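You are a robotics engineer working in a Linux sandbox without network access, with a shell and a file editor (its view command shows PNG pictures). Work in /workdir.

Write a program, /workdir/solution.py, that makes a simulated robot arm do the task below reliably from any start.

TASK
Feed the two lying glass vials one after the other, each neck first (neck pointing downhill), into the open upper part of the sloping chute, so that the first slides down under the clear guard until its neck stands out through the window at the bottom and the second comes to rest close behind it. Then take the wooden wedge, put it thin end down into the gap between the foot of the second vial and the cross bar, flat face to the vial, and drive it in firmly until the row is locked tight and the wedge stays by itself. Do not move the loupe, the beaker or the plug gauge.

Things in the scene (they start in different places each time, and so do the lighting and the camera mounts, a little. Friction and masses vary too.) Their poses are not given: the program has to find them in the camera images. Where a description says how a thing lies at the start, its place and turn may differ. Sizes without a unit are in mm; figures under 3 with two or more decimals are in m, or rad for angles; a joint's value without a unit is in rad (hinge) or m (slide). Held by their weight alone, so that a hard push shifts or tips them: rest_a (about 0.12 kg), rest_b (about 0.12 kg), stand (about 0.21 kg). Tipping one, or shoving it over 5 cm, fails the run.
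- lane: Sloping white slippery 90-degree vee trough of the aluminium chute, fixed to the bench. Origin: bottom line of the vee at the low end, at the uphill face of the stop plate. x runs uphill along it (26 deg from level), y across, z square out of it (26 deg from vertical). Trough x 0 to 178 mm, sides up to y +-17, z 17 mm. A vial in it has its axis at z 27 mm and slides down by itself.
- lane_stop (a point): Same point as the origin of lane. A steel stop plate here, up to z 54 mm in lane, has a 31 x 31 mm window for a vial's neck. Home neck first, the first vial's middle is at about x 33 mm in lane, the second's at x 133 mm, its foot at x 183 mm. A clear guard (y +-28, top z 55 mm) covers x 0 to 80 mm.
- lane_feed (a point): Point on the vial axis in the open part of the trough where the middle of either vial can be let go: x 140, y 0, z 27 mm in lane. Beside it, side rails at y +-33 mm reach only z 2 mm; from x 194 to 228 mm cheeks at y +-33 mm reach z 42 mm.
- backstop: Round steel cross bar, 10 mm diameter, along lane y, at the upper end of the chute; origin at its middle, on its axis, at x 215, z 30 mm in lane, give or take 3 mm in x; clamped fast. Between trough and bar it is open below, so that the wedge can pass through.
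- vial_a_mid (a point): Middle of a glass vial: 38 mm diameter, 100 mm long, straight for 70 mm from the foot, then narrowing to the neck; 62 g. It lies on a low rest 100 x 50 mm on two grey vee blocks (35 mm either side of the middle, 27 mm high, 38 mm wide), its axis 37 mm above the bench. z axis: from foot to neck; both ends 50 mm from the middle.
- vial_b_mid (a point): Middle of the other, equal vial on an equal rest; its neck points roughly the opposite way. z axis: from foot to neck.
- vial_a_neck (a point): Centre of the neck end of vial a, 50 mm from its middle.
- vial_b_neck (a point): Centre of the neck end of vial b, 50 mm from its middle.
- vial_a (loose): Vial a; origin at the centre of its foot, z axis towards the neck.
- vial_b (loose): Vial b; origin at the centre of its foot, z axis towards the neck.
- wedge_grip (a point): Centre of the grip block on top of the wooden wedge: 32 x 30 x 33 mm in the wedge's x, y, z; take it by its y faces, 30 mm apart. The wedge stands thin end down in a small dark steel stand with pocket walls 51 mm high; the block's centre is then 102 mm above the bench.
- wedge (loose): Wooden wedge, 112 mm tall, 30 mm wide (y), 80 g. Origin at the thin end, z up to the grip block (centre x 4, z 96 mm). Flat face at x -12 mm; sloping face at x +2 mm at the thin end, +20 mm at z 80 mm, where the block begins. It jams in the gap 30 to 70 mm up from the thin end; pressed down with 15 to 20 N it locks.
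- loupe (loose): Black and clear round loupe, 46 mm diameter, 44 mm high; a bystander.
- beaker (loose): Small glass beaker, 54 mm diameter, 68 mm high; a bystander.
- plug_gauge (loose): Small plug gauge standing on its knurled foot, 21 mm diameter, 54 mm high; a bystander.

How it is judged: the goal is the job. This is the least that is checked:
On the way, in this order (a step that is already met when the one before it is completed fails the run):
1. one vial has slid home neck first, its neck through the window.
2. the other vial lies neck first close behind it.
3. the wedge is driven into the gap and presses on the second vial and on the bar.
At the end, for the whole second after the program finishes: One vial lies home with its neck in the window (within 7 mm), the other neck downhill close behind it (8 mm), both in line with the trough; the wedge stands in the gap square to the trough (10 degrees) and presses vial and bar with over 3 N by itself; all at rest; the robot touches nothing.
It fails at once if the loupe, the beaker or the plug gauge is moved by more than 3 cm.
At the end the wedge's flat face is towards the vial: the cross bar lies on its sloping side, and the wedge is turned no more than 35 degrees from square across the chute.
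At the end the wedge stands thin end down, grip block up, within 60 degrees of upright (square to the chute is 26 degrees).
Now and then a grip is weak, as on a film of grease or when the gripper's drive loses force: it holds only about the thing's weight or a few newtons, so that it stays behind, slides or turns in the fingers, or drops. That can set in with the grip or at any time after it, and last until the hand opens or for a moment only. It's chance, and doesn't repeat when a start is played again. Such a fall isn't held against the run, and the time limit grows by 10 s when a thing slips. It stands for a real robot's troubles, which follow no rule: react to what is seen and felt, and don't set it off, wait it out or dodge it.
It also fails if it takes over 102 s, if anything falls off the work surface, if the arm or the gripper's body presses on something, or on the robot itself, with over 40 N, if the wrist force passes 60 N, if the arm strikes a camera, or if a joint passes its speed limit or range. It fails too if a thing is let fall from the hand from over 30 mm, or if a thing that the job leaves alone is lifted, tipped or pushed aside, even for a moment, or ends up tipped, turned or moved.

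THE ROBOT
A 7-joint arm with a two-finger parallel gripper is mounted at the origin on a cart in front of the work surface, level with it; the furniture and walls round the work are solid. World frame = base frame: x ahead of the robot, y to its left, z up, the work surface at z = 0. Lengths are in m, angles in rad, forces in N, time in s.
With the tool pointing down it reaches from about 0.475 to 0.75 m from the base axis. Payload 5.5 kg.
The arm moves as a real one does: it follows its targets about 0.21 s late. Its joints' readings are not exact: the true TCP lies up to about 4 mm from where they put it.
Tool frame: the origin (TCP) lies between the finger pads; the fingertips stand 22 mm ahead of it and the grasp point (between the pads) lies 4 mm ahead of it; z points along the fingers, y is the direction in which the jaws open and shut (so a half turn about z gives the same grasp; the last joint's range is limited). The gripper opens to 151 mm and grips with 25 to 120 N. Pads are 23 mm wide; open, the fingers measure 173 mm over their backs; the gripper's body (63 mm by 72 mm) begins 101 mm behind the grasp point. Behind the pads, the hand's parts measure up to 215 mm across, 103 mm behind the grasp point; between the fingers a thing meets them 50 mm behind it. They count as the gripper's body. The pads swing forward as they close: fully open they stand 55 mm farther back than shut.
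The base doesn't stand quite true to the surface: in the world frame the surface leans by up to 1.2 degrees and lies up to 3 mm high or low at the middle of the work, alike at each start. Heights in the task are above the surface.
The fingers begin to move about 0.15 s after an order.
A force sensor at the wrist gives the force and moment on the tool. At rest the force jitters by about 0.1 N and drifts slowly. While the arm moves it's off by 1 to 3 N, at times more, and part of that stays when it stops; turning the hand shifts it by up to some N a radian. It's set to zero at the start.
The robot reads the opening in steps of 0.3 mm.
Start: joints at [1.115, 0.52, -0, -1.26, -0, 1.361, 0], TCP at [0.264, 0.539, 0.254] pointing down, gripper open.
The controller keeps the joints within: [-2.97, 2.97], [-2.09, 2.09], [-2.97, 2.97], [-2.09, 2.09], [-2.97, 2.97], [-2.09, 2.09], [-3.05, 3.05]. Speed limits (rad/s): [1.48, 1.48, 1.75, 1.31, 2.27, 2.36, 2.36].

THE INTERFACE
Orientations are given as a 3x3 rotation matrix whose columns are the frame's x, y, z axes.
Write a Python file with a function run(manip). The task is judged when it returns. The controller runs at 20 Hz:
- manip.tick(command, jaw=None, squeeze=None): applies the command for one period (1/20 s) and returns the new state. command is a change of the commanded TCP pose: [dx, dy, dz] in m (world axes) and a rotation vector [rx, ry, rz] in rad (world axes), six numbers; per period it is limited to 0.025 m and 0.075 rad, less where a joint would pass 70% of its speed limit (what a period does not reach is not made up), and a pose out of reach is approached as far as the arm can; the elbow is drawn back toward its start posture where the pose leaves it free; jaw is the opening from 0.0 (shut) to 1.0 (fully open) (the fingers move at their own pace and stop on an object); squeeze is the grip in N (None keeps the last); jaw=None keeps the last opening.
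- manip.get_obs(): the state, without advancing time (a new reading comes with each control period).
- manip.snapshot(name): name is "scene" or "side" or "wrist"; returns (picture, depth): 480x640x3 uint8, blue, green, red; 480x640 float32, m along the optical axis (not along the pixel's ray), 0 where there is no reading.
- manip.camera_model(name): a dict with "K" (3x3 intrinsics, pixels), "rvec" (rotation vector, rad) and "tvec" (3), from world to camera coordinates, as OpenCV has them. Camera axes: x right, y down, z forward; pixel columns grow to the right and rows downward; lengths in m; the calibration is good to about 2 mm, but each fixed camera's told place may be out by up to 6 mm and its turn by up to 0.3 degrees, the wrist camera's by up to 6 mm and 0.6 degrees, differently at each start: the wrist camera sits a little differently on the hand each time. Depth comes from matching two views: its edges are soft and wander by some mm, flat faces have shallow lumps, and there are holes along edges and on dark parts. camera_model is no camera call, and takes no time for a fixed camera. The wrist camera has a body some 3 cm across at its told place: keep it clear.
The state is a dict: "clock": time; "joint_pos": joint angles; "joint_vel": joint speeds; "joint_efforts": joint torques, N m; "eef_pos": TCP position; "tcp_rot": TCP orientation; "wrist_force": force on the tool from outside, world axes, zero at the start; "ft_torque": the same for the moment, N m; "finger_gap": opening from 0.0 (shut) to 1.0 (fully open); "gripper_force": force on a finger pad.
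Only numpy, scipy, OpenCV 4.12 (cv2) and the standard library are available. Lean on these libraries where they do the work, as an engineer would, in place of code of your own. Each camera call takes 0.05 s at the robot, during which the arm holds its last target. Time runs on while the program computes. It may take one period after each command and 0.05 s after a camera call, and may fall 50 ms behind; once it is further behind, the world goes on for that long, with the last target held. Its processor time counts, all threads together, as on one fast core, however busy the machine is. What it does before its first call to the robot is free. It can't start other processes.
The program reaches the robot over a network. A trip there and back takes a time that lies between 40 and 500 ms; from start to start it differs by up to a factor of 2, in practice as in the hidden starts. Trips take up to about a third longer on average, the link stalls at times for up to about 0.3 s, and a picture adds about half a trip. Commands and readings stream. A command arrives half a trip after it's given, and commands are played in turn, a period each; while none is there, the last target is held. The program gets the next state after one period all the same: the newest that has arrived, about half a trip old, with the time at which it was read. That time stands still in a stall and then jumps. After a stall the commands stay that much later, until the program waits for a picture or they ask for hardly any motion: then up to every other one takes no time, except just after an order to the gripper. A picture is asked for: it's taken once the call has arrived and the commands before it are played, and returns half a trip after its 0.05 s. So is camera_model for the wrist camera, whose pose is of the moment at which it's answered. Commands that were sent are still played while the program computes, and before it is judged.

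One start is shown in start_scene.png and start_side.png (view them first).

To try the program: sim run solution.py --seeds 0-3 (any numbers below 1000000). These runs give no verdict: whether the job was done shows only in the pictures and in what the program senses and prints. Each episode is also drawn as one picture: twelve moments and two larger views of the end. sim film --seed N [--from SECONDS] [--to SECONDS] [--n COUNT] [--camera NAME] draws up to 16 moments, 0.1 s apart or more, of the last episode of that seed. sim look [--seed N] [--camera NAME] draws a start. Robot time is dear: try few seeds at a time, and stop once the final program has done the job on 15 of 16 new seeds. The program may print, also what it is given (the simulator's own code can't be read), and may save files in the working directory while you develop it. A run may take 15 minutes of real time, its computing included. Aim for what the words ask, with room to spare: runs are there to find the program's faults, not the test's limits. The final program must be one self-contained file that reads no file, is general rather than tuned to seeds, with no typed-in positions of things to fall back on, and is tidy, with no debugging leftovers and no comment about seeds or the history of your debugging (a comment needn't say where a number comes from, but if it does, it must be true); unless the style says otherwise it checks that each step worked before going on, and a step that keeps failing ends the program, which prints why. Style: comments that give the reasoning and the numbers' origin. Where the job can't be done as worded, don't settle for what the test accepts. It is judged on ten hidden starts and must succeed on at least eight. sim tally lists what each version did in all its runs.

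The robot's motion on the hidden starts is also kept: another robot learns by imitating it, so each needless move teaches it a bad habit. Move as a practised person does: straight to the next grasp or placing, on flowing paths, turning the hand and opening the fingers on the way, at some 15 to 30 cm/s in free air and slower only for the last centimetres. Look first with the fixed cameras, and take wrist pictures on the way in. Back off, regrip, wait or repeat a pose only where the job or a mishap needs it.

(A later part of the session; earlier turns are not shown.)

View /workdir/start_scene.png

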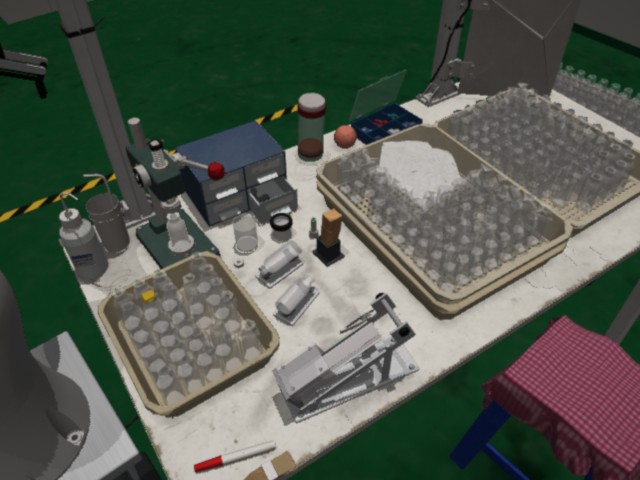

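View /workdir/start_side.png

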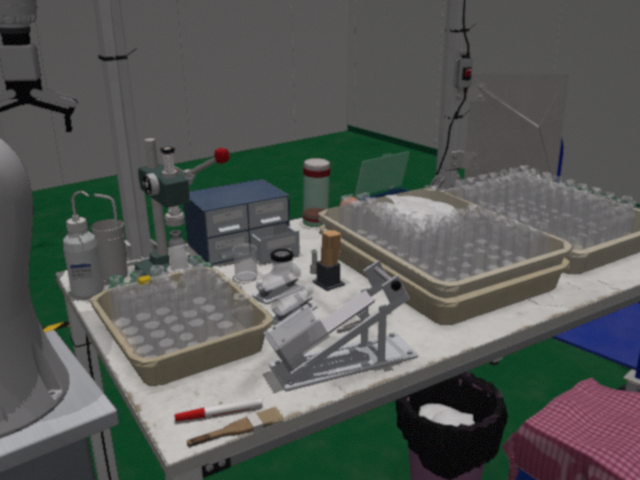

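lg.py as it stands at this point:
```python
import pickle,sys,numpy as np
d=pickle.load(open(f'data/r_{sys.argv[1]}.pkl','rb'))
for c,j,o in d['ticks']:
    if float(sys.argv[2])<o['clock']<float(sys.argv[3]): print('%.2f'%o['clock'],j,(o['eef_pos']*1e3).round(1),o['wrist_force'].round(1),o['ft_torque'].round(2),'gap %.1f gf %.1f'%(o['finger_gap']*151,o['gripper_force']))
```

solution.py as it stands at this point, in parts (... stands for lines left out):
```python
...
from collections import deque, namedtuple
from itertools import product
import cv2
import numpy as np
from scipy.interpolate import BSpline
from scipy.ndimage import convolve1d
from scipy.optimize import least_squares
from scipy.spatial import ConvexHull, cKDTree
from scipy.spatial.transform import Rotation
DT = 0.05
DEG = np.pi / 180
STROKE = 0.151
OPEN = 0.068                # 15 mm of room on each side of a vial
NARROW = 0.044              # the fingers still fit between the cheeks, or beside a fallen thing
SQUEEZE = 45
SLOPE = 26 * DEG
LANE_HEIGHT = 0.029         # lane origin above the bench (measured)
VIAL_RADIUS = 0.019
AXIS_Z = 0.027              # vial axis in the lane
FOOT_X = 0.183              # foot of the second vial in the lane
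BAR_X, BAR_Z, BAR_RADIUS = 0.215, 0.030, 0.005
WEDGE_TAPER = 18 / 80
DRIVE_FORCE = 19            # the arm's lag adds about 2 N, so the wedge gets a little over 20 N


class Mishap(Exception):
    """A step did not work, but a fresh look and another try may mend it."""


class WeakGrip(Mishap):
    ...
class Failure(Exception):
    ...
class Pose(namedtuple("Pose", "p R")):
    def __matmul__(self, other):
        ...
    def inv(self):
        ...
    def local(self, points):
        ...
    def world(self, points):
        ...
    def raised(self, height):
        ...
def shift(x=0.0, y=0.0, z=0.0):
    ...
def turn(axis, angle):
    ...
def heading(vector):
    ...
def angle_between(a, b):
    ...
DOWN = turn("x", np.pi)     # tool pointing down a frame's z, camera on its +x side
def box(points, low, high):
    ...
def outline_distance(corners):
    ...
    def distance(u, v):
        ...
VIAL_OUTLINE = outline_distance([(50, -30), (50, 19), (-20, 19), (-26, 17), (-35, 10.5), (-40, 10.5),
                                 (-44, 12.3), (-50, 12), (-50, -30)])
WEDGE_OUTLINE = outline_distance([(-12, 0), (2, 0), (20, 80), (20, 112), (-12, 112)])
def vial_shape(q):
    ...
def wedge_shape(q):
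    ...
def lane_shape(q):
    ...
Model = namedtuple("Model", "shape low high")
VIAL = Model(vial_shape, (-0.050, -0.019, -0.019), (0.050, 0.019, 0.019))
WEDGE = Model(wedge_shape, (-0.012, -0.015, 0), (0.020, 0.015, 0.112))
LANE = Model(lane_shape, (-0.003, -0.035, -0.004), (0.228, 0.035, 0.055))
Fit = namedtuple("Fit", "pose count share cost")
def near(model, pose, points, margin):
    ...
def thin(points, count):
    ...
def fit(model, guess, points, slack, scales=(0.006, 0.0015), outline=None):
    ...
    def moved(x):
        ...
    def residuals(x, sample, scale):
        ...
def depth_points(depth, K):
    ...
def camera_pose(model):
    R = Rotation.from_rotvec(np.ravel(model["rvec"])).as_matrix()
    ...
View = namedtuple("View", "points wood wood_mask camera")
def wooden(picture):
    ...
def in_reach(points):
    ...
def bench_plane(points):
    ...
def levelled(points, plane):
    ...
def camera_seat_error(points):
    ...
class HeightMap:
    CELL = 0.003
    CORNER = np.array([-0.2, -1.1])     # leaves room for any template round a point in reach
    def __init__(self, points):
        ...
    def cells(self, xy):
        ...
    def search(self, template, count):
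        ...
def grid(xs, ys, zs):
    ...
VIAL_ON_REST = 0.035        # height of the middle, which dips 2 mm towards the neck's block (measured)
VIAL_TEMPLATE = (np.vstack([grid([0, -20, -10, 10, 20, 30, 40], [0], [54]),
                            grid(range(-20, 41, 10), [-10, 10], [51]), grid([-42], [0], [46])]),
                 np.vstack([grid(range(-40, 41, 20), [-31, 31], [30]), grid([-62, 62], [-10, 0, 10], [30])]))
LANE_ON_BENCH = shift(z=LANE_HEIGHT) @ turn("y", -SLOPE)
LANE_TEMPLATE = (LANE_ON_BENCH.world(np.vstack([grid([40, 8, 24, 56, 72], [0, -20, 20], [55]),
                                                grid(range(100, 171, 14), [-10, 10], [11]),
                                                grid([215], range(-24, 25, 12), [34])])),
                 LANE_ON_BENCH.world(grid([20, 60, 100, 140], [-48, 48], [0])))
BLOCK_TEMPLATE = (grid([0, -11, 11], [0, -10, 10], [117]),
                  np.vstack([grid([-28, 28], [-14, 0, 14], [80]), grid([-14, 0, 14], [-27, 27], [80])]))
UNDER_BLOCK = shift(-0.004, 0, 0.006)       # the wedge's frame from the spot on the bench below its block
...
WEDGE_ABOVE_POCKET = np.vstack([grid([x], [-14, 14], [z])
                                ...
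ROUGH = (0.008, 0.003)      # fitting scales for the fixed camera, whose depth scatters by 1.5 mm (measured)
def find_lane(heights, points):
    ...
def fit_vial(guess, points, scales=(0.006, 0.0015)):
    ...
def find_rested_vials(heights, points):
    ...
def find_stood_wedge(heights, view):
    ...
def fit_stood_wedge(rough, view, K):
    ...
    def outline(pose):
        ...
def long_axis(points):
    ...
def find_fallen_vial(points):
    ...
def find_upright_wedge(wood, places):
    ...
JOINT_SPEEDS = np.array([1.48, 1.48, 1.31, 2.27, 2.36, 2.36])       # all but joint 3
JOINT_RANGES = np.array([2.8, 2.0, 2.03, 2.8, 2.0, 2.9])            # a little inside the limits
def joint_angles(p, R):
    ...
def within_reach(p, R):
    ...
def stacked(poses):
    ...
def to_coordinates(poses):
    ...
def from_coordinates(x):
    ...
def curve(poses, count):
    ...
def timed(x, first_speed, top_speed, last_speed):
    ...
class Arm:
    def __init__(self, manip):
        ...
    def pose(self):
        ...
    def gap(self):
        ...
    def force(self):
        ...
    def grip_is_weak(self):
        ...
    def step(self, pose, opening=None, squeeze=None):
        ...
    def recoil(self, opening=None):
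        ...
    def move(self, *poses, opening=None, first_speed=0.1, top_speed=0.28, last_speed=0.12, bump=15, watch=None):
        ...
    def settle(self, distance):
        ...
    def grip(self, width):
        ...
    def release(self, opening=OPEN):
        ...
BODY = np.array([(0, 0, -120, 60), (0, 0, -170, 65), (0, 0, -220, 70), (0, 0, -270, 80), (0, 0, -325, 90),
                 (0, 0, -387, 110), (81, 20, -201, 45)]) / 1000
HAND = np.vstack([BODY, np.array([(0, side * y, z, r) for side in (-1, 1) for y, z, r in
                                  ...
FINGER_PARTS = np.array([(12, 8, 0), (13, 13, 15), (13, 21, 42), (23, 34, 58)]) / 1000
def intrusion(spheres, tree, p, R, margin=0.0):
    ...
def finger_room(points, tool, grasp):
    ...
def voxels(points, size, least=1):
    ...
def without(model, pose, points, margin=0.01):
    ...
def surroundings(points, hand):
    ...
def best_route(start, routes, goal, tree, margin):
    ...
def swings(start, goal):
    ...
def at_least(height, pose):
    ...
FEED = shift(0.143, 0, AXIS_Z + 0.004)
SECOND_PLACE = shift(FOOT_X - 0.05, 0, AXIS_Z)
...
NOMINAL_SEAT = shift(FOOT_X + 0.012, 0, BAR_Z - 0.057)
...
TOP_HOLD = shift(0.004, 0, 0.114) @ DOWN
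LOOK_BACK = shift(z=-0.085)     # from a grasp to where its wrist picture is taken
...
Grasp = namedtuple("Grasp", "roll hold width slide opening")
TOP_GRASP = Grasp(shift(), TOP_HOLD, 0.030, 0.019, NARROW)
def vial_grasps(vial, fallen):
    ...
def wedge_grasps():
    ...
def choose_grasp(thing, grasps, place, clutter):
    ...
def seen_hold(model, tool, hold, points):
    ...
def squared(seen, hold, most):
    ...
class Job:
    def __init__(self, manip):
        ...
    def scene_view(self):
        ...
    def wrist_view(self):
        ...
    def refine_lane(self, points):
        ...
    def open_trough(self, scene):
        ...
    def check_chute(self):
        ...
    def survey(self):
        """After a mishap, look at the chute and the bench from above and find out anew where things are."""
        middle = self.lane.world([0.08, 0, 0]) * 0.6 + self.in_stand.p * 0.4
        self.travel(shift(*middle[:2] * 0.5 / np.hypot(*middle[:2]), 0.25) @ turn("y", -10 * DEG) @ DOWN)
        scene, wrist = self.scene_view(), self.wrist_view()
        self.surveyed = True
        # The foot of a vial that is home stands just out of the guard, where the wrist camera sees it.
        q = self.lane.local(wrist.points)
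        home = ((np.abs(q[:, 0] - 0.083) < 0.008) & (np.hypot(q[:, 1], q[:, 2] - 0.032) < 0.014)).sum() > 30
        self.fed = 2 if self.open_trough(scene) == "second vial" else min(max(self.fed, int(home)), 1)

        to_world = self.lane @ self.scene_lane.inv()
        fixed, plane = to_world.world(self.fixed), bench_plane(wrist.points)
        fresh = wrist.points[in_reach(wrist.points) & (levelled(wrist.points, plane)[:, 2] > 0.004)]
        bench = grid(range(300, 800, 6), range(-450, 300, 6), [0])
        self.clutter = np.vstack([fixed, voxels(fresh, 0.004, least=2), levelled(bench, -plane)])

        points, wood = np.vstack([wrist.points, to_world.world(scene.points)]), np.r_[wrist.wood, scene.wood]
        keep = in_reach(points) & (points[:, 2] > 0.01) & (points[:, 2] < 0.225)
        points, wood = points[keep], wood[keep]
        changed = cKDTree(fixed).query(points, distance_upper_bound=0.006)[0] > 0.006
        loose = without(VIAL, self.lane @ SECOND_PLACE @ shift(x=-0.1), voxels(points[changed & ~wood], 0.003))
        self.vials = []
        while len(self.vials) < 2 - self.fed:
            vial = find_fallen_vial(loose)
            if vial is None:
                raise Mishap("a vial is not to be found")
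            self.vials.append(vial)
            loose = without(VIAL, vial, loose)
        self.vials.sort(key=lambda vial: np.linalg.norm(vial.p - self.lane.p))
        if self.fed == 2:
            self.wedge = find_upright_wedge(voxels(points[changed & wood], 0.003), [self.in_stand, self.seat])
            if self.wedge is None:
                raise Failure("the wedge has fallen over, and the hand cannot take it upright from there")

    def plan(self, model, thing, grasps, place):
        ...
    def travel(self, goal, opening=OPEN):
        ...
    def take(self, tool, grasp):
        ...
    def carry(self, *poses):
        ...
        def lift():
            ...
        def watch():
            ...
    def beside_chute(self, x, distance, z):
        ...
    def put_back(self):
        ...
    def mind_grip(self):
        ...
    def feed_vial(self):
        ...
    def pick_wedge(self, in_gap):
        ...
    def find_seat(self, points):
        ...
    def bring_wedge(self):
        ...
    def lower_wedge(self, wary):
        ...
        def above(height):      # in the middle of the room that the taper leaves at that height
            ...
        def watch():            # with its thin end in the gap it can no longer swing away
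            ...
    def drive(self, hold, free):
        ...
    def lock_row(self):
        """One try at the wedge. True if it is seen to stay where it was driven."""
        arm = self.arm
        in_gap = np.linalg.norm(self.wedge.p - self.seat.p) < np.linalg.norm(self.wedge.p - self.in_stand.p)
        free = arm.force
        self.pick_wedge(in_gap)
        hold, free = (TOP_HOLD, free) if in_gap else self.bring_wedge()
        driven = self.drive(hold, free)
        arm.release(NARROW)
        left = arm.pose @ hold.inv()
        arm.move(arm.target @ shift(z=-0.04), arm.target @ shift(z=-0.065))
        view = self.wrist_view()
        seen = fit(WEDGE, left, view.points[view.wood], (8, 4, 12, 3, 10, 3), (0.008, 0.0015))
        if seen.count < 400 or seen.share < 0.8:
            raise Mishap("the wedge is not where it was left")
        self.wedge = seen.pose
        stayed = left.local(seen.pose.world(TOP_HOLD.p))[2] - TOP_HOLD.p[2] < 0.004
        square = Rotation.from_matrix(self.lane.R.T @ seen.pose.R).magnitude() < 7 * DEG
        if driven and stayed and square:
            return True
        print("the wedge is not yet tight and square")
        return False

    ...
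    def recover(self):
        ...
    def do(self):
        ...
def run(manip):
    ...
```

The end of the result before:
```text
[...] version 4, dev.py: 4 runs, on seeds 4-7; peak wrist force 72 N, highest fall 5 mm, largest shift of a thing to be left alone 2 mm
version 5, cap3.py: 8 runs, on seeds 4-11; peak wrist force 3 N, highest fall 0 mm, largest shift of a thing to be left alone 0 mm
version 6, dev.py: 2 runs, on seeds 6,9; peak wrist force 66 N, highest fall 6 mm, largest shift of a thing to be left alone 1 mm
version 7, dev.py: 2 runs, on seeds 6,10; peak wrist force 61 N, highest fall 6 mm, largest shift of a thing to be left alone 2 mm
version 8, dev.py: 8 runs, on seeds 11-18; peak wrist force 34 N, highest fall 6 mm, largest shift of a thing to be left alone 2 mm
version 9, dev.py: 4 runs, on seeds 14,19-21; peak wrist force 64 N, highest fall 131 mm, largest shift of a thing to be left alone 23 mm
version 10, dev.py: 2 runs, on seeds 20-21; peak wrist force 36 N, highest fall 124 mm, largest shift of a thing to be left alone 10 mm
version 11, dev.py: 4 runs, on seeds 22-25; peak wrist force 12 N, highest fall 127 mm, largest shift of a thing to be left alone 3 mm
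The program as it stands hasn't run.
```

```bash
cd /workdir && sed -i 's/TOP_HOLD.p\[2\] < 0.004/TOP_HOLD.p[2] < 0.005/' solution.py && python3 -m pyflakes solution.py 2>&1 | head; awk 'length>120' solution.py; python3 mkdev.py && sim run dev.py --seeds 6,14,26,27 2>&1 | grep -v 'drawn\|grasp roll\|release\|seat err'
```

```text
seed 6: ran (33.54 s, 1.18 s of it while the program computed)
  peaks (forces smoothed over 0.04 s; joint_speed as a share of its limit): {'wrist_N': 21.59, 'joint_speed': 0.62}
  printed:
    tag -0.51166
    0.00 feed_vial
    6.08 grip
       gap 35.3 force 44.5
    12.05 feed_vial
    14.85 open_trough
        free
    16.43 grip
       gap 35.6 force 45.1
    20.98 pick_wedge
    22.68 open_trough
        second vial
    24.72 grip
       gap 27.8 force 44.9
    25.17 bring_wedge
       27.67 fit wedge 1897 1.0 [ 568.8 -236.2  165.8] d [ 1.4 -0.2  0. ] [-0.2 -0.2  0.3] yaw -10 c 26
    29.12 drive
       30.52 driven True [-4.   1.  19.9] depth [-2.   0.2 -5. ] seat [194.9  -0.8 -42. ]
       31.82 fit wedge 1280 1.0 [ 617.7 -294.1   70.2] d [ 0.3 -1.   1.9] [ 0.1 -0.5  0.1] yaw -11 c 30
    done: the row is locked
seed 14: ran (34.68 s, 1.4 s of it while the program computed)
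  peaks (forces smoothed over 0.04 s; joint_speed as a share of its limit): {'wrist_N': 22.11, 'joint_speed': 0.62}
  printed:
    tag -0.51796
    0.00 feed_vial
    5.79 grip
       gap 35.3 force 44.6
    11.92 feed_vial
    15.02 open_trough
        free
    16.60 grip
       gap 35.6 force 45.2
    21.19 pick_wedge
    22.94 open_trough
        second vial
    24.99 grip
       gap 27.8 force 45.0
    25.50 bring_wedge
       28.19 fit wedge 1777 1.0 [ 554.6 -239.4  164.8] d [ 2.2 -0.1 -0.5] [-0.1 -0.8 -0.1] yaw -3 c 28
    29.60 drive
       31.56 driven True [-2.   0.7 19. ] depth [ -2.4  -0.  -10. ] seat [197.7   0.  -28.7]
       32.91 fit wedge 1147 1.0 [ 607.9 -287.4   78.2] d [0.2 2.2 2. ] [ 0.2 -0.1  0.6] yaw -2 c 31
    done: the row is locked
seed 26: ran (36.33 s, 0.96 s of it while the program computed)
  peaks (forces smoothed over 0.04 s; joint_speed as a share of its limit): {'wrist_N': 29.51, 'joint_speed': 0.62}
  printed:
    tag -0.50023
    0.00 feed_vial
    5.83 grip
       gap 35.3 force 44.7
    11.78 feed_vial
    15.23 open_trough
        free
    16.82 grip
       gap 35.6 force 45.2
    21.40 pick_wedge
    23.20 open_trough
        second vial
    25.16 grip
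       gap 27.8 force 45.1
    25.65 bring_wedge
       28.57 fit wedge 1808 1.0 [ 552.7 -238.3  165.1] d [ 0.3 -0.  -0.3] [-0.  0. -0.] yaw -6 c 28
    30.15 drive
       32.99 driven True [-2.3  0.5 19.5] depth [ -2.4   0.1 -12.2] seat [196.8   0.2 -33.5]
       33.40 FORCE [-15.   2.  23.] [ 561.6 -284.3  174.8]
       33.45 FORCE [-16.   2.  24.] [ 561.7 -284.3  174.5]
       34.65 fit wedge 1182 1.0 [ 607.1 -288.1   71.7] d [-0.4  0.3  2.5] [ 0.3  0.1 -0.4] yaw -6 c 32
    done: the row is locked
seed 27: ran (34.3 s, 1.22 s of it while the program computed)
  peaks (forces smoothed over 0.04 s; joint_speed as a share of its limit): {'wrist_N': 22.03, 'joint_speed': 0.62}
  printed:
    tag -0.52048
    0.00 feed_vial
    5.87 grip
       gap 35.6 force 45.2
    10.27 feed_vial
    12.18 open_trough
        free
    13.84 grip
       gap 35.3 force 44.6
    19.85 pick_wedge
    22.96 open_trough
        second vial
    24.90 grip
       gap 27.8 force 45.1
    25.35 bring_wedge
       28.13 fit wedge 1683 1.0 [ 529.2 -239.1  165.8] d [ 1.  -0.1  0.4] [-0.1 -0.2 -0.1] yaw -12 c 28
    29.63 drive
       31.37 driven True [-4.9  1.2 19.5] depth [-3.3  0.4 -7.7] seat [195.4  -0.3 -38.6]
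       32.63 fit wedge 1156 1.0 [ 581.8 -298.    73.9] d [3.5 0.5 1.7] [-0.7 -2.1  0.4] yaw -11 c 31
    done: the row is locked
4 run
```

```bash
cd /workdir && python3 lg.py -0.50023 31.5 34 | head -60
```

```text
31.55 None [ 556.9 -283.9  190.3] [ 2.1 -0.4  1. ] [-0.01 -0.01 -0.04] gap 27.8 gf 45.3
31.60 None [ 557.1 -284.   189.8] [ 2.3 -0.3  1. ] [-0.01 -0.07 -0.04] gap 27.8 gf 45.3
31.65 None [ 557.3 -284.   189.2] [ 2.4 -0.1  1.2] [-0.01 -0.1  -0.05] gap 27.8 gf 45.3
31.69 None [ 557.5 -284.   188.7] [ 2.6 -0.4  1.5] [-0.02 -0.15 -0.04] gap 27.8 gf 45.3
31.76 None [ 557.9 -284.   187.9] [ 2.9 -0.2  1.6] [-0.02 -0.25 -0.04] gap 27.8 gf 45.3
31.80 None [ 558.1 -284.   187.4] [ 3.  -0.3  1.9] [-0.03 -0.28 -0.04] gap 27.8 gf 45.3
31.85 None [ 558.3 -284.   186.7] [ 2.6 -0.6  2.1] [-0.03 -0.24 -0.03] gap 27.8 gf 45.4
31.89 None [ 558.4 -284.1  186.2] [ 2.4 -0.2  2.6] [-0.03 -0.18 -0.01] gap 27.8 gf 45.5
31.95 None [ 558.7 -284.1  185.4] [2.2 0.  2.9] [-0.01 -0.13 -0.01] gap 27.8 gf 45.6
32.00 None [ 558.8 -284.1  184.8] [1.3 0.3 3.7] [-0.01 -0.06 -0.02] gap 27.8 gf 45.7
32.05 None [ 559.  -284.1  184.2] [0.6 0.  4.3] [-0.    0.01  0.  ] gap 27.8 gf 45.8
32.10 None [ 559.2 -284.1  183.6] [-0.2 -0.   5. ] [-0.    0.09 -0.  ] gap 27.8 gf 45.9
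32.15 None [ 559.4 -284.1  183. ] [-0.7 -0.1  5.8] [0.01 0.19 0.01] gap 27.8 gf 46.0
32.19 None [ 559.5 -284.1  182.5] [-1.4  0.   6.4] [0.02 0.26 0.01] gap 27.8 gf 46.1
32.25 None [ 559.7 -284.2  181.9] [-2.5  0.2  7.5] [0.04 0.39 0.01] gap 27.8 gf 46.3
32.28 None [ 559.8 -284.2  181.5] [-2.8 -0.   8.2] [0.04 0.45 0.01] gap 27.8 gf 46.3
32.34 None [ 560.  -284.2  180.8] [-4.1  0.2  9.5] [0.04 0.61 0.  ] gap 27.8 gf 46.5
32.40 None [ 560.2 -284.2  180.1] [-5.2  0.4 10.5] [0.05 0.77 0.02] gap 27.8 gf 46.7
32.44 None [ 560.3 -284.2  179.7] [-6.   0.3 11.4] [0.04 0.88 0.01] gap 27.8 gf 46.8
32.50 None [ 560.5 -284.2  179.1] [-7.3  0.3 12.9] [0.06 1.04 0.  ] gap 27.8 gf 47.0
32.55 None [ 560.6 -284.3  178.6] [-8.5  0.6 14.4] [0.07 1.21 0.01] gap 27.8 gf 47.2
32.60 None [ 560.7 -284.3  178.1] [-9.7  0.5 15.5] [0.09 1.34 0.01] gap 27.8 gf 47.4
32.65 None [ 560.9 -284.3  177.7] [-10.3   0.8  16.2] [0.09 1.45 0.01] gap 27.8 gf 47.5
32.70 None [ 561.  -284.3  177.3] [-8.4  0.  12.5] [-0.02  1.43 -0.07] gap 27.8 gf 47.0
32.74 None [ 561.  -284.3  177. ] [-9.1  0.5 14. ] [ 0.05  1.44 -0.02] gap 27.8 gf 47.2
32.79 None [ 561.1 -284.3  176.7] [-10.4   0.8  15.6] [0.09 1.55 0.01] gap 27.8 gf 47.5
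32.85 None [ 561.3 -284.3  176.4] [-5.2  0.   8.6] [-0.1   1.21 -0.08] gap 27.8 gf 46.5
32.90 None [ 561.3 -284.3  176.1] [-9.1  0.6 13.3] [-0.02  1.49 -0.06] gap 27.8 gf 47.1
32.94 None [ 561.3 -284.3  176. ] [-11.6   0.8  16.7] [ 0.1   1.68 -0.  ] gap 27.8 gf 47.6
32.99 None [ 561.4 -284.3  175.9] [-12.5   0.9  18.1] [0.17 1.78 0.03] gap 27.8 gf 47.8
33.05 0.2913907284768212 [ 561.4 -284.3  175.7] [-12.5   0.8  18.7] [0.15 1.81 0.03] gap 27.8 gf 47.8
33.09 None [ 561.4 -284.3  175.7] [-11.9   1.2  17.6] [0.14 1.79 0.01] gap 27.8 gf 47.8
33.15 None [ 561.5 -284.3  175.6] [-13.6   1.1  19.4] [0.17 1.88 0.02] gap 27.8 gf 48.0
33.20 None [ 561.5 -284.3  175.5] [-13.    0.9  19.2] [0.17 1.81 0.03] gap 27.8 gf 47.9
33.24 None [ 561.5 -284.3  175.4] [-12.6   1.   18.4] [0.17 1.78 0.03] gap 27.8 gf 47.9
33.30 None [ 561.5 -284.3  175.2] [-13.7   1.3  20.8] [0.2  1.78 0.06] gap 27.8 gf 48.1
33.33 None [ 561.6 -284.3  175.1] [-14.    1.3  21.4] [0.22 1.84 0.07] gap 27.8 gf 48.3
33.40 None [ 561.6 -284.3  174.8] [-15.3   1.7  22.6] [0.28 1.93 0.07] gap 27.8 gf 48.5
33.45 None [ 561.7 -284.3  174.5] [-16.4   1.8  24.1] [0.3  1.93 0.12] gap 27.8 gf 48.6
33.50 None [ 561.7 -284.3  174.4] [-5.6  0.1 11.9] [0.3  0.77 0.14] gap 28.5 gf 35.3
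33.55 None [ 561.8 -284.1  173.9] [-0.2  0.6  0.1] [0.1  0.92 0.02] gap 35.6 gf 0.0
33.60 None [ 561.8 -284.   173.6] [ 0.3  0.1 -0.1] [0.05 0.89 0.  ] gap 43.1 gf 0.0
33.65 None [ 561.8 -283.9  173.5] [ 0.2 -0.1  0.3] [ 0.06  0.88 -0.  ] gap 44.1 gf 0.0
33.70 None [ 561.8 -283.9  173.4] [ 0.1 -0.   0. ] [0.07 0.88 0.  ] gap 44.1 gf 0.0
33.75 None [ 561.8 -283.9  173.4] [ 0.1 -0.1  0.1] [0.06 0.88 0.01] gap 44.1 gf 0.0
33.78 None [ 561.8 -283.9  173.4] [ 0.3 -0.1  0.1] [0.07 0.88 0.  ] gap 44.1 gf 0.0
33.85 None [ 561.8 -283.9  173.4] [-0.1 -0.3  0.1] [0.07 0.88 0.  ] gap 44.1 gf 0.0
33.89 None [ 561.8 -283.9  173.3] [0.4 0.  0.4] [ 0.08  0.88 -0.  ] gap 44.1 gf 0.0
33.94 None [ 561.8 -283.9  173.3] [ 0.2 -0.1 -0.2] [0.07 0.88 0.01] gap 44.1 gf 0.0
```

```bash
cd /workdir && python3 - <<'E'
s=open('solution.py').read()
def rep(a,b):
    global s
    assert s.count(a)==1,a
    s=s.replace(a,b)
rep("DRIVE_FORCE = 19            # the arm's lag adds about 2 N, so the wedge gets a little over 20 N",
    "DRIVE_FORCE = 19            # near the top of the task's 15 to 20 N; the arm's lag adds some more")
rep("""        bench = grid(range(300, 800, 6), range(-450, 300, 6), [0])
        self.clutter = np.vstack([fixed, voxels(fresh, 0.004, least=2), levelled(bench, -plane)])
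""","""        self.clutter = np.vstack([fixed, voxels(fresh, 0.004, least=2)])
""")
rep("""            loose = without(VIAL, vial, loose)
""","""            loose = without(VIAL, vial, loose)
            # Under a fallen vial the bench itself is in the fingers' way.
            bench = grid(range(-120, 121, 6), range(-120, 121, 6), [0]) + vial.p * [1, 1, 0]
            self.clutter = np.vstack([self.clutter, levelled(bench, -plane)])
""")
open('solution.py','w').write(s)
E
cat inj.py
```

```text

_I={'n':0,'grips':0,'was':False,'left':0,'done':False}
def _inject(j,jaw):
    h=bool(j.arm.grip_gap)
    if h and not _I['was']: _I['grips']+=1
    _I['was']=h
    k=int(abs(_LOG['scene']['tvec'][0])*1e7)
    which=WHICH(k);frac=(k//7%100)/100
    if h and not _I['done'] and _I['grips']==which:
        a=j.picked_at.p;b=j.lane.world(FEED.p)
        if np.linalg.norm((j.arm.pose.p-a)[:2])>frac*.85*np.linalg.norm((b-a)[:2]) and j.arm.pose.p[2]-a[2]>.05:
            _I['done']=True;_I['left']=5;print('   %.2f INJECT'%_M.t,which,frac,(j.arm.pose.p*1e3).round());return (j.arm.gap+.005)/STROKE
    if _I['left']:
        _I['left']-=1
        if not _I['left']: return 0.0
    return jaw
WHICH=lambda k:3
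```

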